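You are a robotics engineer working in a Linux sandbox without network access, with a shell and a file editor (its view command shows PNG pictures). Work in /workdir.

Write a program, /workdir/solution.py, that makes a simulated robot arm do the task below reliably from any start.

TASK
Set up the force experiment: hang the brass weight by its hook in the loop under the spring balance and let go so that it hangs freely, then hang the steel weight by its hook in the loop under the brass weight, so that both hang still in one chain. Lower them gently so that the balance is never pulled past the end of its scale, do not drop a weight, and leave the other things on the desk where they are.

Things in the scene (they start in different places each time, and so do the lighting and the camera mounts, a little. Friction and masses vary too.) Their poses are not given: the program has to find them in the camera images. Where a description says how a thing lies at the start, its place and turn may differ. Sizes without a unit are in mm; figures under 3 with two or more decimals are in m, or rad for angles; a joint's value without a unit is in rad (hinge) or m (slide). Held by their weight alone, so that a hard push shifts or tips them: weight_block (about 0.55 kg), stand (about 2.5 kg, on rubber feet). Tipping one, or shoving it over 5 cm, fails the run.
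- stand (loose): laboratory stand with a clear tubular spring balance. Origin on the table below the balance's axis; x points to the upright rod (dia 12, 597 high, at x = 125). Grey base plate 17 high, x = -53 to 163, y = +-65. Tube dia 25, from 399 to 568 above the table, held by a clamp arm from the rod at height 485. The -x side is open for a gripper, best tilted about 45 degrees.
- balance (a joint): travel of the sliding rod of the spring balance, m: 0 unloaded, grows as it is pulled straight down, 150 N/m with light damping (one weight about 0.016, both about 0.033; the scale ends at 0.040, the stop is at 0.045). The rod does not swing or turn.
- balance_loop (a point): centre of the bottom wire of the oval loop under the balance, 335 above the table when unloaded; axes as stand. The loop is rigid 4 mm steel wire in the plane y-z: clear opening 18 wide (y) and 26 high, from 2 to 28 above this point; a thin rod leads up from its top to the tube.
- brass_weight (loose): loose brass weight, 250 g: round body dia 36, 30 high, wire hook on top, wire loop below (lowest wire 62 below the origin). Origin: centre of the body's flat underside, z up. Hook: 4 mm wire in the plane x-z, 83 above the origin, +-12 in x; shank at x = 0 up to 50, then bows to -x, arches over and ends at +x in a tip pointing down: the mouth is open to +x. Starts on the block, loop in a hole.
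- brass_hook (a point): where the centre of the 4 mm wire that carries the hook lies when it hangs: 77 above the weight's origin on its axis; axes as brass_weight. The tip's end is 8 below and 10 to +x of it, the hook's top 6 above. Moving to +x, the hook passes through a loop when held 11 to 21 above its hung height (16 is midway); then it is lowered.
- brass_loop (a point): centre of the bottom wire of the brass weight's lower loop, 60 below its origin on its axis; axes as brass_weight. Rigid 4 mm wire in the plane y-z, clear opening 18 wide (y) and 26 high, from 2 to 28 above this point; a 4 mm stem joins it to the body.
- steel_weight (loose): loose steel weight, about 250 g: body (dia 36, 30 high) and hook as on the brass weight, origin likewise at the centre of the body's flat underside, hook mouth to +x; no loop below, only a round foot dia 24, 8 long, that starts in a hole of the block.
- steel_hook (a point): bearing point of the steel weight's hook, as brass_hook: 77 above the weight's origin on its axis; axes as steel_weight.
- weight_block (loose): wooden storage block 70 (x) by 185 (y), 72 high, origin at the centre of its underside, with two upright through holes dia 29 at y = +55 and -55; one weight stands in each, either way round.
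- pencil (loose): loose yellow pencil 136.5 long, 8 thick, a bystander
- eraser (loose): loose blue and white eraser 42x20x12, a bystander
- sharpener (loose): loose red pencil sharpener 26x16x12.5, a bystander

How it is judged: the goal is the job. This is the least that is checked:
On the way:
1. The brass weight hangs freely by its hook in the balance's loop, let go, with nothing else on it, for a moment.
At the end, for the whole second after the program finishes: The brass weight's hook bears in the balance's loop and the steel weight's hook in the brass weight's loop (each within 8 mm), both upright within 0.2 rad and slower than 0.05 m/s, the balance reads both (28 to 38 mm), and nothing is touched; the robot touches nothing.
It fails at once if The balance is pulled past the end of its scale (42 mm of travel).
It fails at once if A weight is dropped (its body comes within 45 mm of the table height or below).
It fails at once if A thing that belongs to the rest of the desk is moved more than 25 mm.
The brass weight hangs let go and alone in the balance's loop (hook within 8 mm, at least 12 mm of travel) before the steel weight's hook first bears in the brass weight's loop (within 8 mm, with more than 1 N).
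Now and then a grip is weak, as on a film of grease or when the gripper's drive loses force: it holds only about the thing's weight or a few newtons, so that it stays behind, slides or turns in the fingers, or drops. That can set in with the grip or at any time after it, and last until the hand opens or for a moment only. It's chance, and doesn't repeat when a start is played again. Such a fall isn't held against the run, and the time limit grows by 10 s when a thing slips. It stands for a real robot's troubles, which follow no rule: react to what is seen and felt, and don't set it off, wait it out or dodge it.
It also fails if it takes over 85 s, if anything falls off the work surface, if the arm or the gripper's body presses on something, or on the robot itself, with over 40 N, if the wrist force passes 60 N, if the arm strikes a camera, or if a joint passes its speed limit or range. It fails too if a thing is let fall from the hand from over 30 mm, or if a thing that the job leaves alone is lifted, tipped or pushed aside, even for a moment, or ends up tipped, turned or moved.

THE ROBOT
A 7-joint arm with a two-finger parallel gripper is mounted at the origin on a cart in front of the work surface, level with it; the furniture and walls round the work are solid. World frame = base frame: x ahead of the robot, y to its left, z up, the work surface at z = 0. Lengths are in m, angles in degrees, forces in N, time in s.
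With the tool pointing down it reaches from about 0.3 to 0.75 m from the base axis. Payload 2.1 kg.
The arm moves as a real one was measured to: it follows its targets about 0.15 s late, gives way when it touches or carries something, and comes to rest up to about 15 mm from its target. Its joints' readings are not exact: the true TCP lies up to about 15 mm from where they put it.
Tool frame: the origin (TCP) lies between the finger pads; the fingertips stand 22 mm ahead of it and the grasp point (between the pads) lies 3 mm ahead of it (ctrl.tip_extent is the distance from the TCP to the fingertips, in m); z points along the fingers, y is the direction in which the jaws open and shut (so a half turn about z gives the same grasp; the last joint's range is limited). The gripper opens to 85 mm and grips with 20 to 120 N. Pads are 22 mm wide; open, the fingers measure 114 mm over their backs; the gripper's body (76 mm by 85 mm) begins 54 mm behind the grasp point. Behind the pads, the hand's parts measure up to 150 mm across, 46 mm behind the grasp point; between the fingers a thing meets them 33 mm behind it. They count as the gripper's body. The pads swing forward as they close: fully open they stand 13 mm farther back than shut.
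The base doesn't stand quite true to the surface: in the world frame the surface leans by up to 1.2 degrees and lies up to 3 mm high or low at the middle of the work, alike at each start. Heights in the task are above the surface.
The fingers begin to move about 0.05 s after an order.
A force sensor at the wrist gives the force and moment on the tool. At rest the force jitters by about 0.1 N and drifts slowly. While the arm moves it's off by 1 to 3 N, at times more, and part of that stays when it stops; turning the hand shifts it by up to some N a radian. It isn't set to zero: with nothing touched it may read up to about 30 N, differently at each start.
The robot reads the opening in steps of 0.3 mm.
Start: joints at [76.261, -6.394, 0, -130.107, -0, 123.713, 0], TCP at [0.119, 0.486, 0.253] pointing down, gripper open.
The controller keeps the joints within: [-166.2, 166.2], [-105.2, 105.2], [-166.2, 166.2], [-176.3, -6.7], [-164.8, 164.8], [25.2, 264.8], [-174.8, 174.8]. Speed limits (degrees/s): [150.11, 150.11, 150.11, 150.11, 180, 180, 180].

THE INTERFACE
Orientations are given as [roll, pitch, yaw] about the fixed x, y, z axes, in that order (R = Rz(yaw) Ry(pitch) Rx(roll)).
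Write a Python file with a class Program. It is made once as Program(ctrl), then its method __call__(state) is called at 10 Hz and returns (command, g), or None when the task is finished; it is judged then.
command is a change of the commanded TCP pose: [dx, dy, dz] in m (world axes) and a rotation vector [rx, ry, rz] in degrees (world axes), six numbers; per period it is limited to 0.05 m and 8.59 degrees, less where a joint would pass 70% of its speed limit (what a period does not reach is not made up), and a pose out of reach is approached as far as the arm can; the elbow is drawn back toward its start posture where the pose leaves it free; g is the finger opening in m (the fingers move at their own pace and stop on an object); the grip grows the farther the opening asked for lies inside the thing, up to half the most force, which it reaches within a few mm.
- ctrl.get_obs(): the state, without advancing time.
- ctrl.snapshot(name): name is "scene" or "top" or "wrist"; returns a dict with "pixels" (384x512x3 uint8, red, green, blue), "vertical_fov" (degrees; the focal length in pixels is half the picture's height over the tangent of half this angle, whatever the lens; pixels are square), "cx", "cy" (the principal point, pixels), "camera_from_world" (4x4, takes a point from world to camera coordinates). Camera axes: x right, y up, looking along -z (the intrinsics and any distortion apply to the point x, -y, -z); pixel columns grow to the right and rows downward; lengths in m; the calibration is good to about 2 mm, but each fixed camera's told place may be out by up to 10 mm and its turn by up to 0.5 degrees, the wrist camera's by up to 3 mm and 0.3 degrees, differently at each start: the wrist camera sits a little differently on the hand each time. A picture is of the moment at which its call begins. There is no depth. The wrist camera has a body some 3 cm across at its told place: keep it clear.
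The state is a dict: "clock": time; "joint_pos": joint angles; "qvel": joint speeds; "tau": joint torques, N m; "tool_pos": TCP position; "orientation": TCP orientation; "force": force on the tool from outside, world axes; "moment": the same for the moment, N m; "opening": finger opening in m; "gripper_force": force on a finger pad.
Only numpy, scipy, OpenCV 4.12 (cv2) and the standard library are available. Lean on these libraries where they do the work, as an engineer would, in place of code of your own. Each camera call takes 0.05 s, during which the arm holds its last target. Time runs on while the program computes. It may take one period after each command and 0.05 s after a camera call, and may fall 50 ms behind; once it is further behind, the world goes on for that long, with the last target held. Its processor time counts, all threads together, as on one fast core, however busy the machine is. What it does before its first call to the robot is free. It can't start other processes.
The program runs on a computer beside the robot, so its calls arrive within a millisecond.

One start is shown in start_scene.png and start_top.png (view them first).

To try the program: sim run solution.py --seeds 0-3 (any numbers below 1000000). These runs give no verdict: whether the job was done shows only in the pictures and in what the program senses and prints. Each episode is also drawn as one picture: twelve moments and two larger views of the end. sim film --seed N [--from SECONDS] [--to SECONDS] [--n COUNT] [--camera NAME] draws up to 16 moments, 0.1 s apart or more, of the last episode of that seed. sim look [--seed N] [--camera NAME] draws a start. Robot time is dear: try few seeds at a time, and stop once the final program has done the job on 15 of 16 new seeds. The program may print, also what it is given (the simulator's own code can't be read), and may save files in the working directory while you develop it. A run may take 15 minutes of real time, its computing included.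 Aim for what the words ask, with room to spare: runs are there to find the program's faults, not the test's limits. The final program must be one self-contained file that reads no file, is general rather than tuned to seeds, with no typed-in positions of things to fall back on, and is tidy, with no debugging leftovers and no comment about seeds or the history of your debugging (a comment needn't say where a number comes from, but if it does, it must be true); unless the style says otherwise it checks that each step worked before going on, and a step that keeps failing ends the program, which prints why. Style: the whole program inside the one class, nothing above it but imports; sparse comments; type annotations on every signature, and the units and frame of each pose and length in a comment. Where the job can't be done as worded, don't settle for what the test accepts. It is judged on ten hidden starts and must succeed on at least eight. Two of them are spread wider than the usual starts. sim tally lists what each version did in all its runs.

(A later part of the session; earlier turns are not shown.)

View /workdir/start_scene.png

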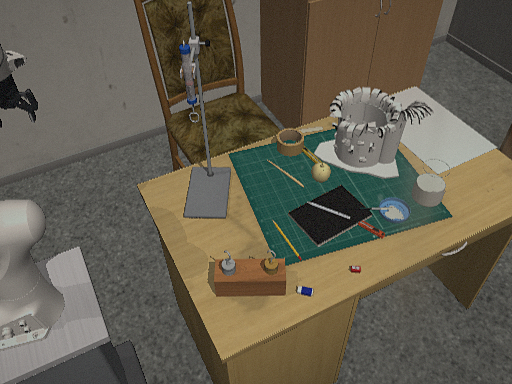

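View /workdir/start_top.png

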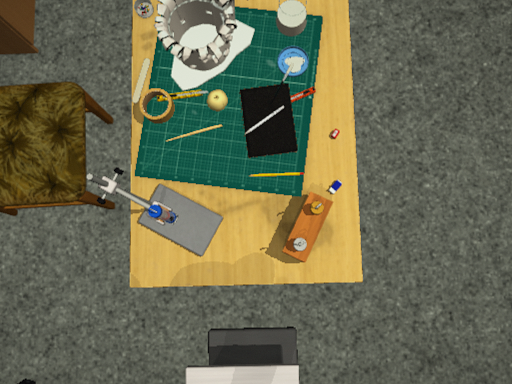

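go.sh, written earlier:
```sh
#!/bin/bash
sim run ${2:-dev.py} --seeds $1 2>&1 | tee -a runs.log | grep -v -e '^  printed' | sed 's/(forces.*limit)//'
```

```bash
cd /workdir && cat -n solution.py | sed -n 1,420p
```

```bash
cd /workdir && cat -n solution.py | sed -n '421,$p'
```

```bash
cd /workdir && cat go.sh dev.py f1.py f3.py ed.py sm.py tr.py; sim tally
```

```text
     1	from collections.abc import Generator, Sequence
     2	from contextlib import suppress
     3	from itertools import product
     4	from typing import Any
     5	
     6	import cv2
     7	import numpy as np
     8	from scipy.interpolate import CubicSpline
     9	from scipy.optimize import least_squares
    10	from scipy.spatial.transform import Rotation, RotationSpline
    11	
    12	
    13	class Program:
    14	    """Hangs the brass weight on the spring balance and the steel weight under it.
    15	
    16	    Unless noted, lengths are in m, speeds in m/s and angles in degrees, and every place and
    17	    pose (a 4x4 matrix) is in the world frame. A loop's own frame has its origin in the bottom
    18	    wire, x through the opening and z up. A model is a table of wire samples in the thing's own
    19	    frame: place (m), tangent, radius (m).
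    20	    """
    21	
    22	    Steps = Generator[tuple[np.ndarray, float], None, Any]
    23	    Fit = tuple[np.ndarray, float]  # pose (m, world frame) and score
    24	
    25	    class Blocked(RuntimeError):
    26	        """The hand meets an unexpected force or does not get to its target."""
    27	
    28	    class Slipped(RuntimeError):
    29	        """The weight has left the hand, or lies too badly in it to be hung."""
    30	
    31	    UP = np.array([0.0, 0.0, 1.0])  # world frame
    32	    SEARCH_CENTRE = (0.5, 0.0)  # m, world frame: middle of the arm's reach
    33	    BLOCK_TOP = 0.072  # m above the table
    34	    LOOP_HEIGHT = 0.335  # m above the table, unloaded
    35	    BEARING = np.array([0.0, 0.0, 0.077])  # m, weight frame
    36	    LOWER_LOOP = np.array([0.0, 0.0, -0.060])  # m, brass weight frame
    37	    HOLE_DEPTH = {"brass": 0.062, "steel": 0.008}  # m that each weight reaches down into the block
    38	    GRIP_HEIGHT = 0.021  # m, weight frame: where the tool axis crosses the weight's axis
    39	    GRIP_AHEAD = 0.008  # m, tool frame: the same point, along z
    40	    THREAD_HEIGHT = 0.016  # m above the hung height
    41	    STRETCH = 0.017  # m that a loop sinks under one weight
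    42	    OPEN = 0.085  # m between the pads
    43	    EMPTY = 0.030  # m between the pads: below this they hold no weight
    44	    TILT = 50.0  # degrees of the tool axis from straight down
    45	    TIME_LIMIT = 85.0  # s
    46	    # Links as (a in m, d in m, alpha in degrees), each in the frame of the link before it.
    47	    LINKS = ((0, 0.333, 0), (0, 0, -90), (0, 0.316, 90), (0.0825, 0, 90),
    48	             (-0.0825, 0.384, -90), (0, 0, 90), (0.088, 0.2584, 90))
    49	    STICTION = np.radians([0, 0.22, 0, 0.18, 0.35, 0.5, 0.8])  # rad of lead that each joint needs to move
    50	
    51	    def __init__(self, ctrl: Any) -> None:
    52	        self.ctrl = ctrl
    53	        self.state: dict = {}
    54	        self.grip = self.OPEN  # m between the pads, as ordered
    55	        self.aims: list[np.ndarray] = []  # the last two TCP poses aimed at: m, world frame
    56	        self.lead = np.zeros(7)  # rad per joint
    57	        self.guard = (np.zeros(3), np.inf)  # reference force and allowed change: N, world axes
    58	        self.camera_shift = np.zeros(3)  # true minus told place of the wrist camera: m, tool frame
    59	        self.held = np.eye(4)  # pose of the gripped weight: m, tool frame
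    60	        self.seats: dict[str, np.ndarray] = {}  # origins of the weights not yet hung: m, world frame
    61	        self.script = self.run()
    62	
    63	        # Corners in mm, weight frame.
    64	        arch = [(-10 * np.cos(a), 0, 71 + 10 * np.sin(a)) for a in np.radians(range(30, 181, 30))]
    65	        knees = [self.wire([np.add(p, d), np.subtract(p, d)], 2)
    66	                 for p in arch for d in ((0, 0.1, 0), (0.04, 0.1, 0), (-0.04, 0.1, 0))]
    67	        rims = [self.wire([(r * np.cos(a), r * np.sin(a), z) for a in np.radians(range(0, 361, 6))], thickness)
    68	                for r, z, thickness in ((17.5, 29, 0), (18.1, 21.7, 0.55), (18, 0, 0))]
    69	        self.hook = np.vstack([self.wire([(0, 0, 36), (0, 0, 50), (-8.4, 0, 58.6), (-10, 0, 68.6), *arch], 2), *knees])
    70	        self.body = np.vstack([*rims, self.wire([(0, 0, 1), (0, 0, 29)], 18)])
    71	        self.weight = np.vstack([self.body, self.hook])
    72	        # Corners in mm, loop frame.
    73	        half = np.array([(0, 0, 0), (0, 7.1, 2.5), (0, 11, 9), (0, 11, 21), (0, 7.1, 27.5), (0, 0, 30)])
    74	        self.loop = np.vstack([self.wire(half, 2), self.wire(half * (1, -1, 1), 2),
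    75	                               self.wire([(0, 0, 32), (0, 0, 52)], 2)])
    76	        # Edges of an open pad in mm, tool frame.
    77	        pad = np.array([[(-6, 42.7, 7.5), (8, 42.7, 7.5)], [(11, 42.7, 4), (11, 42.7, -14)],
    78	                        [(-10, 43.5, 6.5), (-10, 49, 6.5)], [(-11, 49.7, 3), (-11, 49.7, -20)]])
    79	        self.pads = np.vstack([self.wire(edge * (1, side, 1), 0) for edge in pad for side in (1, -1)])
    80	
    81	    def __call__(self, state: dict) -> tuple[np.ndarray, float] | None:
    82	        self.state = state
    83	        try:
    84	            return next(self.script, None)
    85	        except RuntimeError as error:
    86	            print(f"Stopped: {error}")
    87	            return None
    88	
    89	    # The job
    90	
    91	    def run(self) -> Steps:
    92	        self.aims = [self.tcp()] * 2
    93	        self.watch_force()
    94	        self.calibrate_wrist()
    95	        self.seats = self.find_block()
    96	        loop = self.find_stand()
    97	        yield from self.swing_to_block()
    98	        brass = yield from self.transfer("brass", loop)
    99	        yield from self.move(self.backed(0.035, 0), self.look_pose(self.seats["steel"]))
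   100	        steel = yield from self.transfer("steel", self.pose(self.apply(brass, self.LOWER_LOOP), self.yaw(loop)))
   101	        yield from self.wait_until_still(steel)
   102	        print("Both weights hang in one chain.")
   103	
   104	    def swing_to_block(self) -> Steps:
   105	        """Swings round close to the base, inside the stand."""
   106	        start, end = self.azimuth(self.tcp()[:3, 3]), self.azimuth(self.seats["brass"])
   107	        path = []
   108	        for share, radius, tilt in ((0.22, 0.33, 0), (0.55, 0.29, 0), (1.0, 0.32, 20)):  # radius: m from the base axis
   109	            azimuth = start + share * (end - start)
   110	            place = radius * self.direction(azimuth) + 0.3 * self.UP
   111	            path.append(self.hand(place, azimuth + 180 - 60 * share, tilt))
   112	        yield from self.move(*path, self.look_pose(self.seats["brass"]), speed=0.4, turn=70)
   113	
   114	    def transfer(self, name: str, loop: np.ndarray) -> Steps:
   115	        """Takes a weight from the block to a loop; returns its pose as it hangs (poses: m, world frame)."""
   116	        # At the stand the hand must head at least 25 degrees to the left of straight out from the base,
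   117	        # which bounds how far to the left of the hand's heading the hook may point.
   118	        widest = min(self.wrap(self.yaw(loop) - self.azimuth(loop[:3, 3])) - 25, 40)
   119	        for _ in range(5):
   120	            weight = yield from self.find_weight(name)
   121	            headings = self.grasp_headings(name, weight[:3, 3])
   122	            heading = headings[abs(self.wrap(self.yaw(weight) - min(widest, 0) - headings)).argmin()]
   123	            offset = self.wrap(self.yaw(weight) - heading)
   124	            if not (yield from self.grasp(weight, heading)):
   125	                print(f"The grip on the {name} weight is not good.")
   126	                yield from self.let_go(0.03, 0.05)
   127	                continue
   128	            if not min(-30, widest - 10) < offset < min(widest + 12, 45):
   129	                wanted = np.clip(heading + min(widest, 15) - offset, headings.min(), headings.max())
   130	                yield from self.turn_in_hole(name, wanted - heading)
   131	                continue
   132	            seated = self.tcp() @ self.held
   133	            try:
   134	                yield from self.lift(name)
   135	                hung = yield from self.hang(name, loop, max(offset - widest, 0))
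   136	            except self.Slipped as slip:
   137	                print(slip)
   138	                yield from self.put_back(name, seated)
   139	            else:
   140	                del self.seats[name]
   141	                return hung
   142	        raise RuntimeError(f"cannot get a good grip on the {name} weight")
   143	
   144	    # At the block
   145	
   146	    def look_pose(self, seat: np.ndarray, turn: float = 80.0) -> np.ndarray:
   147	        """TCP pose from which to look at a weight standing at `seat` (both m, world frame)."""
   148	        heading = self.azimuth(seat) + turn
   149	        return self.hand(seat - 0.06 * self.direction(heading) + 0.07 * self.UP, heading, self.TILT)
   150	
   151	    def grasp_pose(self, seat: np.ndarray, heading: float, standoff: float = 0.0) -> np.ndarray:
   152	        """TCP pose on, or `standoff` above, a weight standing at `seat` (all m, world frame)."""
   153	        place = seat + (self.GRIP_HEIGHT + standoff) * self.UP - 0.6 * standoff * self.direction(heading)
   154	        return self.nudge(self.hand(place, heading, self.TILT), [0, 0, -self.GRIP_AHEAD])
   155	
   156	    def find_weight(self, name: str) -> Steps:
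   157	        """Returns a standing weight's pose (m, world frame), looking again until its mouth's side is plain."""
   158	        seat = self.seats[name]
   159	        yaws = np.arange(0, 360, 5)
   160	        votes = np.zeros(len(yaws))
   161	        for turn in (80, 55, 100):
   162	            yield from self.reach(self.look_pose(seat, turn), 0.006)
   163	            view = self.look()
   164	            body, score = self.locate(self.body, self.pose(seat), view, 0.03, (0.005, 0.005, 1e-6))
   165	            if score < 0.33:
   166	                continue
   167	            seat = body[:3, 3]
   168	            votes += [self.score(self.hook, self.pose(seat, yaw), view) for yaw in yaws]
   169	            best = yaws[votes.argmax()]
   170	            rival = votes[abs(self.wrap(yaws - best)) > 60].max()
   171	            weight, score = self.locate(self.weight, self.pose(seat, best), view, 0.004, (0.02, 0.02, 0.1))
   172	            if score > 0.42 and votes.max() - rival > 0.12:
   173	                return weight
   174	        raise RuntimeError(f"the {name} weight is not seen standing on the block")
   175	
   176	    def grasp_headings(self, name: str, seat: np.ndarray) -> np.ndarray:
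   177	        """Headings from which a weight at `seat` (m, world frame) can be gripped."""
   178	        others = [place for other, place in self.seats.items() if other != name]
   179	        headings = [h for h in self.azimuth(seat) + np.arange(45, 160, 3)
   180	                    if all(self.clears(self.grasp_pose(seat, h), other) for other in others)
   181	                    and self.reachable(self.grasp_pose(seat, h, 0.035))]
   182	        if not headings:
   183	            raise RuntimeError(f"the {name} weight is out of reach")
   184	        return np.array(headings)
   185	
   186	    def clears(self, tcp: np.ndarray, seat: np.ndarray) -> bool:
   187	        """Whether the hand at `tcp` is clear of the hook of a weight at `seat` (both m, world frame)."""
   188	        hook = self.apply(np.linalg.inv(tcp), seat + 0.072 * self.UP)
   189	        # Knuckles and body as centre and half size: m, tool frame.
   190	        boxes = (((0, 0, -0.065), (0.02, 0.075, 0.035)), ((0, 0, -0.15), (0.04, 0.045, 0.1)))
   191	        return all(np.linalg.norm(np.maximum(abs(hook - centre) - half, 0)) > 0.017 for centre, half in boxes)
   192	
   193	    def grasp(self, weight: np.ndarray, heading: float) -> Steps:
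   194	        """Closes the fingers on a standing weight (pose: m, world frame); returns whether they hold it."""
   195	        for standoff, tolerance, speed in ((0.035, 0.005, 0.12), (0.0, 0.002, 0.05)):
   196	            yield from self.reach(self.grasp_pose(weight[:3, 3], heading, standoff), tolerance, speed)
   197	            weight, score = self.locate(self.weight, weight, self.look(), 0.012, (0.02, 0.02, 0.1))
   198	            if score < 0.4:
   199	                return False
   200	        goal = self.grasp_pose(weight[:3, 3], heading)
   201	        if self.gap(goal, self.tcp()) > 0.0025:
   202	            yield from self.reach(goal, 0.0018, 0.03)
   203	        self.held = np.linalg.inv(self.tcp()) @ weight
   204	        yield from self.set_fingers(0.042, 0.4)
   205	        yield from self.set_fingers(0.026, 0.4)
   206	        yield from self.wait(0.2)
   207	        return self.measure_held(self.look(), margin=0.0) < 0.008 and self.grips_firmly()
   208	
   209	    def grips_firmly(self) -> bool:
   210	        return self.state["gripper_force"] > 40 and self.state["opening"] > self.EMPTY
   211	
   212	    def turn_in_hole(self, name: str, angle: float) -> Steps:
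   213	        """Turns the gripped weight where it stands, so that it can be gripped anew from behind its hook."""
   214	        seat = (self.tcp() @ self.held)[:3, 3]
   215	        path = [self.pose(seat + 0.002 * self.UP, share * angle) @ self.pose(-seat) @ self.tcp()
   216	                for share in (0.25, 0.5, 0.75, 1.0)]
   217	        yield from self.move(*path, turn=18, steer=True)
   218	        self.seats[name] = seat
   219	        yield from self.let_go(0.03, 0.05)
   220	
   221	    def lift(self, name: str) -> Steps:
   222	        start = self.tcp()
   223	        for height, speed in ((0.015, 0.03), (self.HOLE_DEPTH[name] + 0.018, 0.06)):  # m above the seat
   224	            yield from self.move(self.shifted(start, height * self.UP), speed=speed, steer=True)
   225	            if self.measure_held(self.look()) > 0.003 or not self.grips_firmly():
   226	                raise self.Slipped(f"The {name} weight slipped while it was lifted.")
   227	
   228	    def put_back(self, name: str, seated: np.ndarray) -> Steps:
   229	        """Stands the weight at its pose `seated` (m, world frame) again, if it is still in the hand, and lets go."""
   230	        self.watch_force()
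   231	        clear = self.shifted(seated, (self.HOLE_DEPTH[name] + 0.008) * self.UP)
   232	        if np.linalg.norm(self.state["tool_pos"][:2] - seated[:2, 3]) > 0.04:
   233	            above = [self.holding(self.shifted(clear, up * self.UP)) for up in (0.09, 0.015)]
   234	            yield from self.move(self.backed(0.04, 0), *above, speed=0.16, turn=40)
   235	            self.measure_held(self.look())
   236	        for _ in range(4):
   237	            height = (self.tcp() @ self.held)[2, 3] - seated[2, 3]
   238	            if self.state["opening"] < self.EMPTY or height < 0.004:
   239	                yield from self.let_go(0.03, 0.05)
   240	                return
   241	            if height > self.HOLE_DEPTH[name] - 0.004:
   242	                yield from self.reach(self.holding(clear), 0.0015, 0.03)
   243	            self.watch_force(6)
   244	            with suppress(self.Blocked):
   245	                yield from self.reach(self.holding(seated), 0.003, 0.015 + 0.4 * self.HOLE_DEPTH[name])
   246	            self.watch_force()
   247	            self.measure_held(self.look())
   248	        raise RuntimeError(f"the {name} weight does not go back into its hole")
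   249	
   250	    def let_go(self, back: float, up: float) -> Steps:
   251	        """Opens the fingers and withdraws `back` and `up` (m, world frame)."""
   252	        yield from self.set_fingers(self.OPEN, 0.5)
   253	        yield from self.move(self.backed(back, up), speed=0.1)
   254	
   255	    def backed(self, back: float, up: float) -> np.ndarray:
   256	        """The present aim, drawn `back` against the hand's heading and `up` (all m, world frame)."""
   257	        aim = self.aims[-1]
   258	        return self.shifted(aim, up * self.UP - back * self.direction(self.azimuth(aim[:3, 2])))
   259	
   260	    def holding(self, weight: np.ndarray) -> np.ndarray:
   261	        """TCP pose that gives the held weight this pose (both m, world frame)."""
   262	        return weight @ np.linalg.inv(self.held)
   263	
   264	    def measure_held(self, view: dict, margin: float = 0.08) -> float:
   265	        """Updates the held pose if another scores `margin` better; returns the hook's shift (m, tool frame)."""
   266	        if self.state["opening"] < self.EMPTY:
   267	            return np.inf
   268	        expected, swing = view["tcp"] @ self.held, (0.03, 0.06, 0.1)
   269	        fits = [(expected, self.score(self.weight, expected, view) + margin)]
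   270	        fits += [self.refine(self.weight, self.nudge(expected, [0, 0, -slide]), view, 0.003, swing)
   271	                 for slide in (0, 0.004, 0.008)]
   272	        for pitch in np.radians([0, 12, -12, 25, -25]):
   273	            if self.best(fits)[1] > 0.55:
   274	                break
   275	            turned = self.nudge(self.nudge(view["tcp"], [0, 0, self.GRIP_AHEAD, 0, pitch, 0]), [0, 0, -self.GRIP_AHEAD])
   276	            fits.append(self.locate(self.weight, turned @ self.held, view, 0.015, swing))
   277	        weight, score = self.best(fits)
   278	        if score < 0.36:
   279	            return np.inf
   280	        self.held = np.linalg.inv(view["tcp"]) @ weight
   281	        return float(np.linalg.norm(self.apply(weight, self.BEARING) - self.apply(expected, self.BEARING)))
   282	
   283	    # At the stand
   284	
   285	    def carry_pose(self, loop: np.ndarray, twist: float, back: float, up: float) -> np.ndarray:
   286	        """TCP pose with the weight upright and its bearing point `back` and `up` from the loop (m, world frame)."""
   287	        yaw = self.yaw(loop) + twist
   288	        return self.holding(self.pose(loop[:3, 3] - back * self.direction(yaw) + up * self.UP - self.BEARING, yaw))
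   289	
   290	    def hook_offset(self, loop: np.ndarray) -> np.ndarray:
   291	        """The held weight's bearing point (m, loop frame), given the loop's pose (m, world frame)."""
   292	        return self.apply(np.linalg.inv(loop) @ self.tcp() @ self.held, self.BEARING)
   293	
   294	    def measure_loop(self, name: str, guess: np.ndarray, radius: float) -> tuple[np.ndarray, bool]:
   295	        """Measures held weight and loop in one picture; returns the loop (m, world frame) and whether it was seen."""
   296	        view = self.look()
   297	        if self.measure_held(view) == np.inf:
   298	            raise self.Slipped(f"The {name} weight is no longer seen in the hand.")
   299	        self.blank(view, self.hook, view["tcp"] @ self.held)
   300	        swing = (0.004, 0.004, 0.04) if name == "brass" else (0.015, 0.015, 0.12)  # rad, loop frame
   301	        loop, score = self.locate(self.loop, self.pose(guess[:3, 3], self.yaw(guess)), view, radius, swing)
   302	        return (loop, True) if score > 0.36 else (guess, False)
   303	
   304	    def check_hold(self, name: str) -> None:
   305	        tilt = np.degrees(np.arccos(-self.held[2, 2]))
   306	        height = self.apply(np.linalg.inv(self.held), np.array([0, 0, self.GRIP_AHEAD]))[2]  # m, weight frame
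   307	        if not -6 < tilt - self.TILT < 15 or height > self.GRIP_HEIGHT + 0.012:
   308	            raise self.Slipped(f"The {name} weight has shifted too far in the fingers.")
   309	
   310	    def hang(self, name: str, loop: np.ndarray, twist: float) -> Steps:
   311	        """Hangs the held weight, turned by `twist` to the loop; returns its pose (poses: m, world frame)."""
   312	        first = self.carry_pose(loop, twist, 0.07, 0.05)
   313	        raised = self.backed(0, max(0.03, min(first[2, 3], 0.25) - self.aims[-1][2, 3]))
   314	        yield from self.move(raised, self.carry_pose(loop, twist, 0.095, 0.05), first, speed=0.16, turn=40)
   315	        for side, up in ((0, 0.05), (0.02, 0.06), (-0.02, 0.04), (0, 0.03)):  # viewpoints: m, loop frame
   316	            yield from self.reach(self.shifted(self.carry_pose(loop, twist, 0.07, up), side * loop[:3, 1]), 0.005)
   317	            loop, seen = self.measure_loop(name, loop, 0.03)
   318	            self.check_hold(name)
   319	            if seen:
   320	                loop, seen = yield from self.line_up(name, loop, twist)
   321	            if seen and (yield from self.thread(name, loop, twist)):
   322	                return (yield from self.release(name, loop))
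   323	        raise RuntimeError(f"the {name} weight's hook does not find the loop")
   324	
   325	    def line_up(self, name: str, loop: np.ndarray, twist: float) -> Steps:
   326	        """Brings the hook before the loop; returns the loop (m, world frame) and whether two looks agree on it."""
   327	        for _ in range(3):
   328	            goal = self.carry_pose(loop, twist, 0.026, self.THREAD_HEIGHT)
   329	            yield from self.reach(goal, 0.003, 0.06)
   330	            loop, seen = self.measure_loop(name, loop, 0.01)
   331	            self.check_hold(name)
   332	            if not seen:
   333	                break
   334	            if self.gap(self.carry_pose(loop, twist, 0.026, self.THREAD_HEIGHT), goal) < 0.006:
   335	                return loop, True
   336	        return loop, False
   337	
   338	    def thread(self, name: str, loop: np.ndarray, twist: float) -> Steps:
   339	        """Passes the hook through the loop (m, world frame) and lowers it; returns False if drawn out again."""
   340	        yield from self.reach(self.carry_pose(loop, twist, 0.018, self.THREAD_HEIGHT), 0.002, 0.025)
   341	        hooked = False
   342	        try:
   343	            self.watch_force(3)
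   344	            yield from self.reach(self.carry_pose(loop, twist, 0, self.THREAD_HEIGHT), 0.002, 0.02)
   345	            near, _ = self.measure_loop(name, loop, 0.006)
   346	            if np.linalg.norm(self.hook_offset(near)[:2]) < 0.007:
   347	                if self.gap(near, loop) < 0.004:
   348	                    loop = self.shifted(loop, (near - loop)[:3, 3] / 2)
   349	                hooked = yield from self.lower(name, loop, twist)
   350	        except self.Blocked:
   351	            print(f"The {name} weight's hook met resistance.")
   352	        except self.Slipped:
   353	            # If the weight has left the fingers, `release` finds out whether the loop has caught it.
   354	            hooked = self.state["opening"] < self.EMPTY
   355	        self.watch_force()
   356	        if not hooked:
   357	            for back in (max(-self.hook_offset(loop)[0], 0), 0.035):
   358	                yield from self.reach(self.carry_pose(loop, twist, back, self.THREAD_HEIGHT), 0.003, 0.03)
   359	        return hooked
   360	
   361	    def lower(self, name: str, loop: np.ndarray, twist: float) -> Steps:
   362	        """Lowers the threaded hook until the loop (m, world frame) carries the weight; returns whether it does."""
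   363	        self.watch_force(6)
   364	        before = self.state["force"].copy()
   365	        yield from self.reach(self.carry_pose(loop, twist, 0, -self.STRETCH), 0.0012, 0.02)
   366	        for _ in range(10):  # give way to side force, which would set the weight swinging
   367	            push = (self.state["force"] - before) * (1, 1, 0)
   368	            if np.linalg.norm(push) < 1.0:
   369	                break
   370	            yield from self.step(self.shifted(self.aims[-1], 0.0004 * np.clip(push, -3, 3)))
   371	        pulled, seen = self.measure_loop(name, self.shifted(loop, -self.STRETCH * self.UP), 0.01)
   372	        if not seen:
   373	            return self.state["force"][2] - before[2] > 1.5
   374	        return loop[2, 3] - pulled[2, 3] > 0.01 and np.linalg.norm(self.hook_offset(pulled)) < 0.007
   375	
   376	    def release(self, name: str, loop: np.ndarray) -> Steps:
   377	        """Eases the fingers open and backs off; returns the weight as seen under the loop (m, world frame)."""
   378	        expected = self.pose(loop[:3, 3] - self.BEARING - self.STRETCH * self.UP, self.yaw(loop))
   379	        yield from self.set_fingers(0.034, 0.1)
   380	        yield from self.set_fingers(0.040, 0.7)
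   381	        yield from self.let_go(0.05, 0.01)
   382	        for _ in range(3):
   383	            yield from self.wait(0.3)
   384	            hung, score = self.locate(self.weight, expected, self.look(), 0.012, (0.04, 0.04, 0.15))
   385	            if score > 0.36 and self.gap(hung, expected) < 0.015:
   386	                return hung
   387	        raise RuntimeError(f"the {name} weight is not seen hanging in the loop")
   388	
   389	    def wait_until_still(self, weight: np.ndarray) -> Steps:
   390	        """Watches the lowest weight (pose: m, world frame) until it has been calm for about a second."""
   391	        calm, last = 0, self.state["clock"]
   392	        while calm < 6:
   393	            if last > self.TIME_LIMIT - 2:
   394	                raise RuntimeError("both weights hang, but there is no time left to see them come to rest")
   395	            yield from self.wait(0.1)
   396	            now, _ = self.refine(self.weight, weight, self.look(), 0.005, (0.05, 0.05, 0.1))
   397	            calm = calm + 1 if self.gap(now, weight) / (self.state["clock"] - last) < 0.02 else 0
   398	            weight, last = now, self.state["clock"]
   399	
   400	    # Motion
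   401	
   402	    def tcp(self) -> np.ndarray:
   403	        """TCP pose as read (m, world frame)."""
   404	        pose = self.pose(self.state["tool_pos"])
   405	        pose[:3, :3] = Rotation.from_euler("xyz", self.state["orientation"], degrees=True).as_matrix()
   406	        return pose
   407	
   408	    def kinematics(self, joints: np.ndarray) -> tuple[np.ndarray, np.ndarray]:
   409	        """TCP pose and Jacobian (m and degrees, world frame, per rad) at joint angles in rad."""
   410	        frames = [np.eye(4)]
   411	        for (a, d, alpha), angle in zip(self.LINKS, joints):
   412	            link = self.nudge(frames[-1], [a, 0, 0, np.radians(alpha), 0, 0])
   413	            frames.append(self.nudge(link, [0, 0, d, 0, 0, angle]))
   414	        axes, origins = np.array(frames)[1:, :3, 2], np.array(frames)[1:, :3, 3]
   415	        return frames[-1], np.hstack([np.cross(axes, origins[-1] - origins), np.degrees(axes)]).T
   416	
   417	    def jacobian(self) -> np.ndarray:
   418	        return self.kinematics(np.radians(self.state["joint_pos"]))[1]
   419	
   420	    def reachable(self, goal: np.ndarray) -> bool:
```

```text
   421	        """Whether the arm gets to a TCP pose (m, world frame), elbow up, without being stretched out."""
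   422	        joints = np.radians([self.azimuth(goal[:3, 3]), 30, 0, -110, 45, 100, 40])
   423	        for _ in range(12):
   424	            tcp, jacobian = self.kinematics(joints)
   425	            error = self.difference(goal, tcp)
   426	            if np.linalg.norm(error[:3]) < 1e-3 and np.linalg.norm(error[3:]) < 0.1:
   427	                return bool(np.degrees(joints[3]) < -58)
   428	            joints += np.clip(np.linalg.pinv(jacobian * (1, 1, 0, 1, 1, 1, 1)) @ error, -0.4, 0.4)
   429	        return False
   430	
   431	    def watch_force(self, allowed: float = 20.0) -> None:
   432	        """From now on, a change of the wrist force by more than `allowed` (N) interrupts the motion."""
   433	        self.guard = (self.state["force"].copy(), allowed)
   434	
   435	    def step(self, aim: np.ndarray, gain: float = 0.0) -> Steps:
   436	        """One period toward `aim` (m, world frame), taking up a share of the error and leading joint friction."""
   437	        if np.linalg.norm(self.state["force"] - self.guard[0]) > self.guard[1]:
   438	            raise self.Blocked("the hand presses on something")
   439	        change = self.difference(aim, self.aims[-1])
   440	        correction = gain * self.difference(self.aims[-2], self.tcp())
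   441	        jacobian = self.jacobian()
   442	        inverse, stuck = np.linalg.pinv(jacobian), abs(self.state["qvel"]) < 0.5
   443	        lead = self.lead + 3 * (inverse @ change + stuck * (inverse @ correction))
   444	        lead = np.clip(lead, -self.STICTION, self.STICTION)
   445	        command = change + correction + jacobian @ (lead - self.lead)
   446	        self.aims, self.lead = [self.aims[-1], aim], lead
   447	        yield command, self.grip
   448	
   449	    def wait(self, seconds: float) -> Steps:
   450	        for _ in range(round(seconds * 10)):
   451	            yield from self.step(self.aims[-1])
   452	
   453	    def set_fingers(self, opening: float, seconds: float) -> Steps:
   454	        """Ramps the order to `opening` (m between the pads)."""
   455	        for grip in np.linspace(self.grip, opening, round(seconds * 10) + 1)[1:]:
   456	            self.grip = float(grip)
   457	            yield from self.wait(0.1)
   458	
   459	    def move(self, *path: np.ndarray, speed: float = 0.2, turn: float = 45.0, steer: bool = False) -> Steps:
   460	        """Moves the TCP smoothly through poses (m, world frame) at a mean `speed` and `turn` (degrees/s)."""
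   461	        poses = np.array([self.aims[-1], *path])
   462	        legs = np.array([self.difference(b, a) for a, b in zip(poses, poses[1:])])
   463	        times = np.maximum(np.linalg.norm(legs[:, :3], axis=1) / speed, np.linalg.norm(legs[:, 3:], axis=1) / turn)
   464	        times = np.r_[0, np.cumsum(times + 1e-3)]
   465	        if times[-1] < 0.01:
   466	            return
   467	        place = CubicSpline(times, poses[:, :3, 3], bc_type="natural")
   468	        attitude = RotationSpline(times, Rotation.from_matrix(poses[:, :3, :3]))
   469	
   470	        def aim_at(share: float) -> np.ndarray:
   471	            t = times[-1] * share * share * (3 - 2 * share)
   472	            aim = self.pose(place(t))
   473	            aim[:3, :3] = attitude(t).as_matrix()
   474	            return aim
   475	
   476	        done, stride = 0.0, 1 / int(times[-1] * 10 + 3)
   477	        while done < 1 - 1e-9:
   478	            change = self.difference(aim_at(min(done + stride, 1)), self.aims[-1])
   479	            fastest = max(np.degrees(abs(np.linalg.pinv(self.jacobian()) @ change).max()), np.linalg.norm(change[3:]))
   480	            done = min(done + stride / max(fastest / 7.5, 1), 1)  # at most 7.5 degrees a period
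   481	            yield from self.step(aim_at(done), 0.25 * steer)
   482	
   483	    def reach(self, goal: np.ndarray, tolerance: float, speed: float = 0.15) -> Steps:
   484	        """Moves to `goal` and works off the arm's error until the TCP rests within `tolerance` (m, world frame)."""
   485	        yield from self.move(goal, speed=speed, steer=speed < 0.07)
   486	        for _ in range(15):
   487	            before = self.tcp()
   488	            yield from self.step(goal, 0.25)
   489	            resting = self.gap(self.tcp(), before) < 0.6 * tolerance
   490	            askew = np.radians(np.linalg.norm(self.difference(goal, self.tcp())[3:])) * 0.064  # m at the hook
   491	            if resting and max(self.gap(goal, self.tcp()), askew) < tolerance:
   492	                return
   493	        if self.gap(goal, self.tcp()) > tolerance + 0.006:
   494	            raise self.Blocked("the arm cannot get to its target")
   495	
   496	    # Fixed cameras
   497	
   498	    def balanced(self, camera: str) -> dict:
   499	        """A picture with the light's tint taken out, as judged by its least coloured half."""
   500	        view = dict(self.ctrl.snapshot(camera))
   501	        rgb = view["pixels"][::4, ::4].reshape(-1, 3) + 1.0
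   502	        saturation = np.ptp(rgb, axis=1) / rgb.max(1)
   503	        tint = np.median(rgb[saturation <= np.median(saturation)], axis=0)
   504	        view["pixels"] = cv2.transform(view["pixels"], np.diag(tint.min() / tint))
   505	        return view
   506	
   507	    def plan_view(self, view: dict, centre: Sequence[float], half: int, z: float) -> tuple[np.ndarray, np.ndarray]:
   508	        """Colours and places of a level 2 mm grid about `centre` at height `z` (m, world frame)."""
   509	        x, y = np.meshgrid(*(c + 0.002 * np.arange(-half, half + 1) for c in centre[:2]), indexing="ij")
   510	        grid = np.stack([x, y, np.full_like(x, z)], -1)
   511	        rgb = cv2.remap(view["pixels"], self.project(view, grid).astype(np.float32), None, cv2.INTER_LINEAR)
   512	        return rgb.astype(np.float32) + 1, grid
   513	
   514	    @staticmethod
   515	    def match_rectangle(mask: np.ndarray, grid: np.ndarray, box: tuple[float, float, float],
   516	                        yaws: np.ndarray) -> tuple[np.ndarray, float, float]:
   517	        """Place (m, world frame), yaw and score of a `box`: least x, most x, half width (m, its own frame)."""
   518	        half = int(np.hypot(box[1], box[2]) / 0.002) + 8
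   519	        x, y = np.mgrid[-half:half + 1, -half:half + 1] * 0.002
   520	        best = (grid[0, 0], 0.0, -np.inf)
   521	        for yaw in yaws:
   522	            c, s = np.cos(np.radians(yaw)), np.sin(np.radians(yaw))
   523	            outside = np.maximum.reduce([box[0] - c * x - s * y, c * x + s * y - box[1], abs(c * y - s * x) - box[2]])
   524	            inner, rim = outside < 0, (outside >= 0) & (outside < 0.014)
   525	            kernel = (inner / inner.sum() - rim / rim.sum()).astype(np.float32)
   526	            _, score, _, (j, i) = cv2.minMaxLoc(cv2.matchTemplate(mask.astype(np.float32), kernel, cv2.TM_CCORR))
   527	            if score > best[2]:
   528	                best = (grid[i + half, j + half], float(yaw), score)
   529	        return best
   530	
   531	    @staticmethod
   532	    def is_blue(rgb: np.ndarray) -> np.ndarray:
   533	        r, g, b = cv2.split(rgb.astype(np.float32))
   534	        return ((b > 1.7 * r) & (b > 1.25 * g) & (b > 30)).astype(np.uint8)
   535	
   536	    def find_block(self) -> dict[str, np.ndarray]:
   537	        """Origins of the two weights (m, world frame), from the block's reddish top."""
   538	        top, matches = self.balanced("top"), []
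   539	        for redness in (0.62, 0.7, 0.78):
   540	            place, yaw = self.SEARCH_CENTRE, 0.0
   541	            for half, turns in ((240, np.arange(0, 180, 12)), (70, np.arange(-9, 10, 1.5))):
   542	                rgb, grid = self.plan_view(top, place, half, self.BLOCK_TOP)
   543	                r, g, b = cv2.split(rgb)
   544	                wood = (g < redness * r) & (b < 0.8 * g) & (r > 30)
   545	                place, yaw, score = self.match_rectangle(wood, grid, (-0.035, 0.035, 0.0925), yaw + turns)
   546	            matches.append((place, yaw, score))
   547	        place, yaw, score = self.best(matches)
   548	        if score < 0.35:
   549	            raise RuntimeError("cannot find the weight block")
   550	        seats = [place + side * 0.055 * self.direction(yaw + 90) for side in (1, -1)]
   551	        tops = [self.plan_view(top, seat, 5, self.BLOCK_TOP + 0.03)[0] for seat in seats]
   552	        brass = int(np.argmin([np.median(rgb[..., 2] / rgb[..., 0]) for rgb in tops]))
   553	        return {"brass": seats[brass], "steel": seats[1 - brass]}
   554	
   555	    def find_stand(self) -> np.ndarray:
   556	        """Pose of the balance's loop (m, world frame), from the tube's blue caps and the grey base plate."""
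   557	        top, scene = self.balanced("top"), self.balanced("scene")
   558	        rgb, grid = self.plan_view(top, self.SEARCH_CENTRE, 200, 0.565)
   559	        count, labels = cv2.connectedComponents(cv2.morphologyEx(self.is_blue(rgb), cv2.MORPH_CLOSE, np.ones((3, 3))))
   560	        blue_in_scene = np.argwhere(self.is_blue(scene["pixels"]))[:, ::-1]
   561	        stands = [(np.eye(4), 0.0)]
   562	        for label in range(1, count):
   563	            points = grid[labels == label]
   564	            if not 30 < len(points) < 400:
   565	                continue
   566	            cap = points.mean(0)
   567	            rgb, plate = self.plan_view(top, cap, 110, 0.017)
   568	            grey, yaw = np.ptp(rgb, axis=2) < 0.33 * rgb.max(2), 0.0
   569	            for turns in (np.arange(0, 360, 10), np.arange(-6, 7)):
   570	                place, yaw, score = self.match_rectangle(grey, plate, (-0.053, 0.163, 0.065), yaw + turns)
   571	            lower_cap = self.project(scene, np.array([*cap[:2], 0.405]))
   572	            confirmed = np.linalg.norm(blue_in_scene - lower_cap, axis=1).min(initial=np.inf) < 25  # pixels
   573	            stands.append((self.pose([*(cap[:2] + place[:2]) / 2, self.LOOP_HEIGHT], yaw), score * (1 + confirmed) / 2))
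   574	        loop, score = self.best(stands)
   575	        if score < 0.39:
   576	            raise RuntimeError("cannot find the stand")
   577	        return loop
   578	
   579	    # Wrist camera
   580	
   581	    def calibrate_wrist(self) -> None:
   582	        view = self.look()
   583	        pads, score = self.locate(self.pads, view["tcp"], view, 0.004, (1e-6, 1e-6, 1e-6))
   584	        if score > 0.4:
   585	            self.camera_shift = -self.apply(np.linalg.inv(view["tcp"]), pads[:3, 3])
   586	
   587	    def look(self) -> dict:
   588	        """A wrist picture with the TCP pose and eye (m, world frame) and its edges, as vectors of twice their angle."""
   589	        self.state = self.ctrl.get_obs()
   590	        view = dict(self.ctrl.snapshot("wrist"), tcp=self.tcp())
   591	        view["camera_from_world"] = view["camera_from_world"] @ self.pose(-view["tcp"][:3, :3] @ self.camera_shift)
   592	        view["eye"] = np.linalg.inv(view["camera_from_world"])[:3, 3]
   593	        image = cv2.GaussianBlur(np.log(view["pixels"].astype(np.float32) + 20), (0, 0), 0.9)
   594	        gx, gy = (cv2.Sobel(image, cv2.CV_32F, *order, scale=0.125) for order in ((1, 0), (0, 1)))
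   595	        xx, yy, xy = (cv2.transform(a, np.full((1, 3), 1 / 3)) for a in (gx * gx, gy * gy, gx * gy))
   596	        size = np.sqrt(xx + yy) + 1e-6
   597	        view["edges"] = cv2.merge([(xx - yy) / size, 2 * xy / size])
   598	        view["field"] = view["edges"] / (size + 0.012)[..., None]  # faint edges count nearly as much as strong ones
   599	        return view
   600	
   601	    def blank(self, view: dict, model: np.ndarray, pose: np.ndarray) -> None:
   602	        """Wipes the edges of a wire at `pose` (m, world frame) from a view."""
   603	        points = self.apply(pose, model[:, :3])
   604	        radius = 0.002 * self.focal(view) / np.linalg.norm(points - view["eye"], axis=1).min() + 3  # pixels
   605	        for (u, v), key in product(self.project(view, points), ("edges", "field")):
   606	            cv2.circle(view[key], (round(u), round(v)), round(radius), (0, 0), -1)
   607	
   608	    @staticmethod
   609	    def wire(corners: Sequence, radius: float) -> np.ndarray:
   610	        """Model of a wire from its corners and radius (mm, the thing's frame); radius 0 is a plain edge."""
   611	        corners, rows = np.array(corners, float), []
   612	        for a, b in zip(corners, corners[1:]):
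   613	            length = np.linalg.norm(b - a)
   614	            count = int(np.ceil(length / (1.2 if radius == 2 else 2.0)))
   615	            for share in (np.arange(count) + 0.5) / count:
   616	                rows.append([*(a + share * (b - a)) / 1000, *(b - a) / length, radius / 1000])
   617	        return np.array(rows)
   618	
   619	    def outline(self, model: np.ndarray, pose: np.ndarray, view: dict) -> tuple[np.ndarray, np.ndarray, np.ndarray]:
   620	        """Visible outline of a model at `pose` (m, world frame): points (m, its own frame), pixels, normals."""
   621	        eye = (view["eye"] - pose[:3, 3]) @ pose[:3, :3]
   622	        centre, tangent, radius = model[:, :3], model[:, 3:6], model[:, 6]
   623	        side = np.cross(tangent, centre - eye)
   624	        side *= (radius / np.linalg.norm(side, axis=1))[:, None]
   625	        solid = radius > 0
   626	        points, tangent = np.vstack([centre + side, (centre - side)[solid]]), np.vstack([tangent, tangent[solid]])
   627	        ray = points - eye
   628	        ray /= np.linalg.norm(ray, axis=1, keepdims=True)
   629	        wires = centre[(radius > 0.001) & (radius < 0.005)] - eye
   630	        keep = ((wires ** 2).sum(1) - (ray @ wires.T) ** 2).min(1, initial=1) > 0.0018 ** 2
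   631	        if radius.max() > 0.005:  # a weight's body hides what lies behind it
   632	            for depth in (0.003, 0.01):
   633	                x, y, z = (points - depth * ray).T
   634	                keep &= (np.hypot(x, y) > 0.0174) | (z < 0) | (z > 0.029)
   635	        points, tangent = points[keep], tangent[keep]
   636	        pixels = self.project(view, self.apply(pose, points))
   637	        along = self.project(view, self.apply(pose, points + 1e-4 * tangent)) - pixels
   638	        return points, pixels, along[:, ::-1] * (1, -1) / np.linalg.norm(along, axis=1, keepdims=True)
   639	
   640	    @staticmethod
   641	    def doubled(normals: np.ndarray) -> np.ndarray:
   642	        x, y = normals.T
   643	        return np.stack([x * x - y * y, 2 * x * y], -1)
   644	
   645	    def sample(self, field: np.ndarray, pixels: np.ndarray, normals: np.ndarray) -> np.ndarray:
   646	        values = cv2.remap(field, pixels.astype(np.float32), None, cv2.INTER_LINEAR)
   647	        return np.einsum("ijk,ik->ij", values, self.doubled(normals))
   648	
   649	    def score(self, model: np.ndarray, pose: np.ndarray, view: dict) -> float:
   650	        """How well the picture's edges follow a model at `pose` (m, world frame); 1 at best."""
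   651	        _, pixels, normals = self.outline(model, pose, view)
   652	        across = self.sample(view["edges"], pixels[:, None] + np.arange(-4, 5)[:, None] * normals[:, None], normals)
   653	        crest = across[:, 4].clip(0) / across.max(1).clip(1e-6)
   654	        values = self.sample(view["field"], pixels[:, None], normals)[:, 0] * crest
   655	        return float(values.sum() / max(np.count_nonzero(across[:, 4]), 0.6 * len(values)))
   656	
   657	    def refine(self, model: np.ndarray, pose: np.ndarray, view: dict, slack: float, swing: Sequence[float]) -> Fit:
   658	        """Draws `pose` (m, world frame) onto the nearest edges; `slack` (m), `swing` (rad): its spread, own frame."""
   659	        spread, change = np.array([slack, slack, slack, *swing]), np.zeros(6)
   660	
   661	        def residuals(trial: np.ndarray, points: np.ndarray, targets: np.ndarray, normals: np.ndarray) -> np.ndarray:
   662	            pixels = self.project(view, self.apply(self.nudge(pose, trial * spread), points))
   663	            miss = ((pixels - targets) * normals).sum(1)
   664	            return np.r_[np.sign(miss) * np.sqrt(np.log1p(miss * miss)), 2 * trial]
   665	
   666	        for span in (7, 4, 3, 2):  # pixels
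   667	            steps = np.arange(-span, span + 0.1, 0.25)
   668	            points, pixels, normals = self.outline(model, self.nudge(pose, change * spread), view)
   669	            lines = pixels[:, None] + steps[:, None] * normals[:, None]
   670	            response = self.sample(view["edges"], lines, normals)
   671	            peak = (response * np.exp(-0.5 * (steps / span) ** 2)).argmax(1)
   672	            strength = response[np.arange(len(peak)), peak]
   673	            found = np.flatnonzero((peak > 0) & (peak < len(steps) - 1) & (strength > 0.004))
   674	            trust = np.sqrt(strength[found] / (strength[found] + 0.012)) * 4 / span
   675	            change = least_squares(residuals, change, method="lm", max_nfev=5, args=(
   676	                points[found], lines[found, peak[found]], normals[found] * trust[:, None])).x
   677	        fitted = self.nudge(pose, change * spread)
   678	        return fitted, self.score(model, fitted, view)
   679	
   680	    def slide(self, model: np.ndarray, pose: np.ndarray, view: dict, halved: np.ndarray, radius: float) -> Fit:
   681	        """Slides a model from `pose` across the halved edge field by up to `radius` (m, world frame)."""
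   682	        camera = view["camera_from_world"]
   683	        scale = -2 * self.apply(camera, pose[:3, 3])[2] / self.focal(view)  # m per halved pixel
   684	        if scale < 1e-4:
   685	            return pose, 0.0
   686	        margin = int(radius / scale) + 1
   687	        _, pixels, normals = self.outline(model, pose, view)
   688	        cells = np.round(pixels / 2).clip(-100, 400).astype(int)
   689	        low, size = cells.min(0), np.ptp(cells, axis=0) + 1
   690	        kernel = np.zeros((size[1], size[0], 2), np.float32)
   691	        np.add.at(kernel, tuple((cells - low).T[::-1]), self.doubled(normals) / len(normals))
   692	        crop = np.float32([[1, 0, margin - low[0]], [0, 1, margin - low[1]]])
   693	        patch = cv2.warpAffine(halved, crop, (size + 2 * margin).tolist(), flags=cv2.INTER_NEAREST)
   694	        _, score, _, (u, v) = cv2.minMaxLoc(cv2.matchTemplate(patch, kernel, cv2.TM_CCORR))
   695	        return self.shifted(pose, scale * ((u - margin) * camera[0, :3] - (v - margin) * camera[1, :3])), score
   696	
   697	    def locate(self, model: np.ndarray, guess: np.ndarray, view: dict, radius: float, swing: Sequence[float]) -> Fit:
   698	        """Searches for a model within about `radius` of the pose `guess` (m, world frame)."""
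   699	        ray = guess[:3, 3] - view["eye"]
   700	        steps = 2 * int(np.ceil(radius / np.linalg.norm(ray) / 0.03)) + 1
   701	        tiles = (-1, 0, 1) if radius > 0.015 else (0,)
   702	        halved, matches = cv2.pyrDown(view["field"]), []
   703	        for u, v in product(tiles, tiles):
   704	            across = 0.6 * radius * np.array([u, v, 0]) @ view["camera_from_world"][:3, :3]
   705	            for depth in np.linspace(-radius, radius, steps):
   706	                start = self.shifted(guess, across + depth * (ray + across) / np.linalg.norm(ray + across))
   707	                matches.append(self.slide(model, start, view, halved, radius / len(tiles)))
   708	        leading = np.argsort([score for _, score in matches])[-4:]
   709	        pose, score = self.best([self.refine(model, matches[k][0], view, 0.01, swing) for k in leading])
   710	        # Depth, pitch and yaw show least in one picture, so the fit is restarted along each.
   711	        starts = [self.shifted(pose, side * 0.02 * ray) for side in (1, -1)]
   712	        starts += [self.nudge(pose, side * np.eye(6)[3 + axis] * swing[axis])
   713	                   for axis in (1, 2) for side in (1, -1) if swing[axis] >= 0.05]
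   714	        return self.best([(pose, score)] + [self.refine(model, start, view, 0.01, swing) for start in starts])
   715	
   716	    @staticmethod
   717	    def best(candidates: list[tuple]) -> tuple:
   718	        """The candidate whose last entry, its score, is highest."""
   719	        return candidates[int(np.argmax([candidate[-1] for candidate in candidates]))]
   720	
   721	    # Geometry
   722	
   723	    @staticmethod
   724	    def focal(view: dict) -> float:
   725	        """Focal length in pixels."""
   726	        return view["pixels"].shape[0] / 2 / np.tan(np.radians(view["vertical_fov"]) / 2)
   727	
   728	    def project(self, view: dict, points: np.ndarray) -> np.ndarray:
   729	        """Pixels of points (m, world frame)."""
   730	        p = self.apply(view["camera_from_world"], points)
   731	        return (view["cx"], view["cy"]) + self.focal(view) * p[..., :2] / p[..., 2:] * (-1, 1)
   732	
   733	    @staticmethod
   734	    def apply(pose: np.ndarray, points: np.ndarray) -> np.ndarray:
   735	        """Takes points (m) from a pose's own frame to the frame that it is given in."""
   736	        return points @ pose[:3, :3].T + pose[:3, 3]
   737	
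   738	    @staticmethod
   739	    def nudge(pose: np.ndarray, change: Sequence[float]) -> np.ndarray:
   740	        """Moves a pose in its own frame by a shift (m) and, if given, a rotation vector (rad)."""
   741	        step = np.eye(4)
   742	        step[:3, 3] = change[:3]
   743	        if len(change) > 3:
   744	            step[:3, :3] = cv2.Rodrigues(np.array(change[3:], float))[0]
   745	        return pose @ step
   746	
   747	    def pose(self, place: Sequence[float], yaw: float = 0.0) -> np.ndarray:
   748	        """Upright pose at `place` (m, world frame)."""
   749	        return self.nudge(np.eye(4), [*place, 0, 0, np.radians(yaw)])
   750	
   751	    def hand(self, place: np.ndarray, heading: float, tilt: float) -> np.ndarray:
   752	        """TCP pose at `place` (m, world frame), fingers tilted toward `heading`, camera on the upper side."""
   753	        return self.nudge(self.pose(place, heading), [0, 0, 0, 0, np.radians(180 - tilt), 0])
   754	
   755	    def shifted(self, pose: np.ndarray, shift: np.ndarray) -> np.ndarray:
   756	        """A pose moved by `shift` (m, world frame)."""
   757	        return self.pose(shift) @ pose
   758	
   759	    @staticmethod
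   760	    def gap(a: np.ndarray, b: np.ndarray) -> float:
   761	        """Distance between two poses (m, world frame)."""
   762	        return float(np.linalg.norm(a[:3, 3] - b[:3, 3]))
   763	
   764	    @staticmethod
   765	    def difference(a: np.ndarray, b: np.ndarray) -> np.ndarray:
   766	        """Shift and rotation vector that take pose b to pose a (m and degrees, world frame)."""
   767	        turn = Rotation.from_matrix(a[:3, :3] @ b[:3, :3].T).as_rotvec(degrees=True)
   768	        return np.r_[a[:3, 3] - b[:3, 3], turn]
   769	
   770	    @staticmethod
   771	    def direction(yaw: float) -> np.ndarray:
   772	        return np.array([np.cos(np.radians(yaw)), np.sin(np.radians(yaw)), 0.0])
   773	
   774	    @staticmethod
   775	    def azimuth(vector: np.ndarray) -> float:
   776	        return float(np.degrees(np.arctan2(vector[1], vector[0])))
   777	
   778	    def yaw(self, pose: np.ndarray) -> float:
   779	        return self.azimuth(pose[:3, 0])
   780	
   781	    @staticmethod
   782	    def wrap(angle: float | np.ndarray) -> float | np.ndarray:
   783	        return (angle + 180) % 360 - 180
```

```text
#!/bin/bash
sim run ${2:-dev.py} --seeds $1 2>&1 | tee -a runs.log | grep -v -e '^  printed' | sed 's/(forces.*limit)//'
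import sys; sys.path.insert(0,'/workdir')
import pickle, os, time, traceback, numpy as np, solution
np.set_printoptions(precision=1,suppress=True,linewidth=200)
B=solution.Program
class Program(B):
    def __init__(s,c):
        super().__init__(c);s.L=[];s.V=[];s.txt=[];s.depth=0
    def P(s,*a): s.txt.append(f"{s.state['clock']:5.1f} "+' '.join(f'{x:.2f}' if isinstance(x,float) else str(x) for x in a))
    def __call__(s,st):
        try: r=super().__call__(st)
        except Exception: s.P(traceback.format_exc());print(traceback.format_exc());r=None
        s.L.append((st,s.aims[-1],s.grip,r))
        if not hasattr(s,'id'):
            s.id=f"{time.time_ns()%10**13//10**6}";print('log',s.id)
        if r is None: s.P('END');pickle.dump((s.L,s.V),open(f'/workdir/d/r{s.id}.pkl','wb'))
        if s.txt: open(f'/workdir/d/r{s.id}.txt','a').write('\n'.join(s.txt)+'\n');s.txt=[]
        return r
    def look(s):
        v=super().look();v['k']=len(s.V);s.V.append({k:x for k,x in v.items() if k not in('edges','field')}|dict(fits=[],t=s.state['clock'],held=s.held));return v
    def note(s,m,T,v,sc,g):
        n=[k for k in('pads','body','weight','loop','hook') if getattr(s,k) is m];n=n[0] if n else '?'
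        if 'k' not in v: return
        s.V[v['k']]['fits'].append((s.outline(m,T,v)[1],n,sc,T))
        s.P(f"  v{v['k']}",n,sc,T[:3,3]*1000,'d',(T[:3,3]-g[:3,3])*1000,'tilt',np.degrees(T[:2,2]),'yaw',s.yaw(T))
    def locate(s,m,g,v,*a):
        s.depth+=1;T,sc=super().locate(m,g,v,*a);s.depth-=1;s.note(m,T,v,sc,g);return T,sc
    def refine(s,m,g,v,*a):
        T,sc=super().refine(m,g,v,*a)
        if not s.depth: s.note(m,T,v,sc,g)
        return T,sc
    def reach(s,goal,*a,**k):
        t=s.state['clock'];r=yield from super().reach(goal,*a,**k);e=s.difference(s.tcp(),goal)
        s.P('  reach',s.state['clock']-t,e[:3]*1000,e[3:],'F',s.state['force'],'q',s.state['joint_pos'].round().astype(int),'g',round(s.state['opening']*1000,1),round(s.state['gripper_force'],1));return r
    def measure_held(s,v,**k):
        s.depth+=1;g=v['tcp']@s.held;r=super().measure_held(v,**k);s.depth-=1;T=v['tcp']@s.held
        s.note(s.weight,T,v,s.score(s.weight,T,v),g)
        if r>.002: s.P('  held moved',r*1000)
        return r
    def hook_offset(s,l):
        r=super().hook_offset(l);s.P('  hook offset',r*1000);return r
def wrap(n):
    def f(s,*a,**k):
        s.P('>',n,*[x for x in a if isinstance(x,(str,float))]);r=yield from getattr(B,n)(s,*a,**k)
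        s.P('<',n,*[x for x in (r if isinstance(r,tuple) else (r,)) if not isinstance(x,np.ndarray)]);return r
    setattr(Program,n,f)
for n in 'find_weight grasp lift turn_in_hole hang line_up thread release wait_until_still put_back recover'.split():
    if hasattr(B,n): wrap(n)
import sys; sys.path.insert(0,'/workdir')
import dev, numpy as np
class Program(dev.Program):
    "dev only: a put-back of the steel weight from the stand"
    m=0
    def check_hold(s,name):
        super().check_hold(name)
        if name=='steel':
            s.m+=1
            if s.m==2: raise s.Slipped('injected')
import sys; sys.path.insert(0,'/workdir')
import dev, numpy as np
class Program(dev.Program):
    "dev only: starts with the steel weight and forces put-backs after the lift"
    def run(s):
        s.aims=[s.tcp()]*2;s.watch_force();s.calibrate_wrist();s.seats=s.find_block();yield from s.swing_to_block()
        yield from s.move(s.backed(0,.04))
        for i in range(2):
            w=yield from s.find_weight('steel');h=s.grasp_headings('steel',w[:3,3]);h=h[abs(h-s.yaw(w)).argmin()]
            yield from s.grasp(w,h);seated=s.tcp()@s.held
            yield from s.lift('steel');yield from s.put_back('steel',seated)
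s=open('solution.py').read()
def R(a,b):
    global s
    assert s.count(a)==1,(s.count(a),a)
    s=s.replace(a,b)
def between(a,b,new):
    global s
    i=s.index(a);j=s.index(b,i);s=s[:i]+new+s[j:]
def save(): open('solution.py','w').write(s)
import sys,re,pickle,numpy as np,cv2
A=[]
for r in sys.argv[1:]:
    T=open(f'd/r{r}.txt').read().splitlines();L,V=pickle.load(open(f'd/r{r}.pkl','rb'))
    sc={}
    for v in V:
        for _,n,x,_ in v['fits']: sc.setdefault(n,[]).append(x)
    print('==',r,{n:round(min(x),2) for n,x in sc.items()},'end',round(L[-1][0]['clock'],1))
    print('  ',' | '.join(re.sub(r'\s+',' ',re.sub(r'np.float64','',l)) for l in T if re.search('> grasp|> hang|moved|offset|> turn|False|put_back|recover|> set_down',l)))
    G=[s['gripper_force'] for s,_,g,_ in L];w=[round(L[i][0]['clock'],1) for i in range(3,len(L)) if L[i][2]<.027 and L[i-2][2]<.027 and G[i]<50]
    if w: print('    WEAK',w)
    last=[l for l in T if 'loop' in l or 'release' in l or ' weight ' in l]
    for i,l in enumerate(last):
        if '< release' in l: print('    ',last[i-1])
    for v in [v for v in V if any(f[1]=='weight' for f in v['fits'])][-1:]:
        im=v['pixels'][:,:400,::-1].copy();cv2.putText(im,r,(2,14),0,.5,(255,255,255));A.append(im)
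while len(A)%4:A.append(A[0]*0)
cv2.imwrite('t.png',np.vstack([np.hstack(A[i:i+4]) for i in range(0,len(A),4)]))
import pickle,sys,numpy as np
from solution import Program as P,Rotation
np.set_printoptions(precision=1,suppress=True,linewidth=200,sign=' ',floatmode='fixed')
L,V=pickle.load(open(f'd/r{sys.argv[1]}.pkl','rb'))
R=[tuple(map(float,a.split('-'))) for a in sys.argv[2:]]
cmd=L[0][0]['tool_pos'].copy()
for st,aim,g,r in L:
    if r is None: break
    cmd+=r[0][:3]
    if any(a<=st['clock']<=b for a,b in R):
        e=(Rotation.from_euler('xyz',st['orientation'],degrees=True)*Rotation.from_matrix(aim[:3,:3]).inv()).as_rotvec(degrees=True)
        print(f"{st['clock']:.1f}",aim[:3,3]*1000,'e',(st['tool_pos']-aim[:3,3])*1000,e,'b',(cmd-aim[:3,3])*1000,'F',st['force']-L[0][0]['force'],f"{g*1000:.0f} {st['opening']*1000:.1f} {st['gripper_force']:.0f}")
q=np.array([abs(s['qvel']) for s,*_ in L]);print(q.max(0),[round(L[i][0]['clock'],1) for i in q.argmax(0)])
version 1, probe.py: 12 runs, on seeds 0-11; peak wrist force 0 N, highest fall 0 mm, largest shift of a thing to be left alone 0 mm
version 2, exp1.py: 1 runs, on seeds 0; peak wrist force 2 N, highest fall 0 mm, largest shift of a thing to be left alone 0 mm
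version 3, exp2.py: 1 runs, on seeds 0; peak wrist force 3 N, highest fall 0 mm, largest shift of a thing to be left alone 1 mm
version 4, dev.py: 12 runs, on seeds 0-11; peak wrist force 10 N, highest fall 0 mm, largest shift of a thing to be left alone 6 mm
version 5, f1.py: 1 runs, on seeds 5; peak wrist force 7 N, highest fall 0 mm, largest shift of a thing to be left alone 0 mm
version 6, f2.py: 1 runs, on seeds 2; peak wrist force 6 N, highest fall 0 mm, largest shift of a thing to be left alone 0 mm
version 7, dev.py: 6 runs, on seeds 100-105; peak wrist force 4 N, highest fall 0 mm, largest shift of a thing to be left alone 1 mm
version 8, f1.py: 1 runs, on seeds 5; peak wrist force 3 N, highest fall 0 mm, largest shift of a thing to be left alone 0 mm
version 9, solution.py as it stands: 8 runs, on seeds 200-207; peak wrist force 8 N, highest fall 0 mm, largest shift of a thing to be left alone 1 mm
version 10, f3.py: 1 runs, on seeds 204; peak wrist force 4 N, highest fall 0 mm, largest shift of a thing to be left alone 1 mm
```

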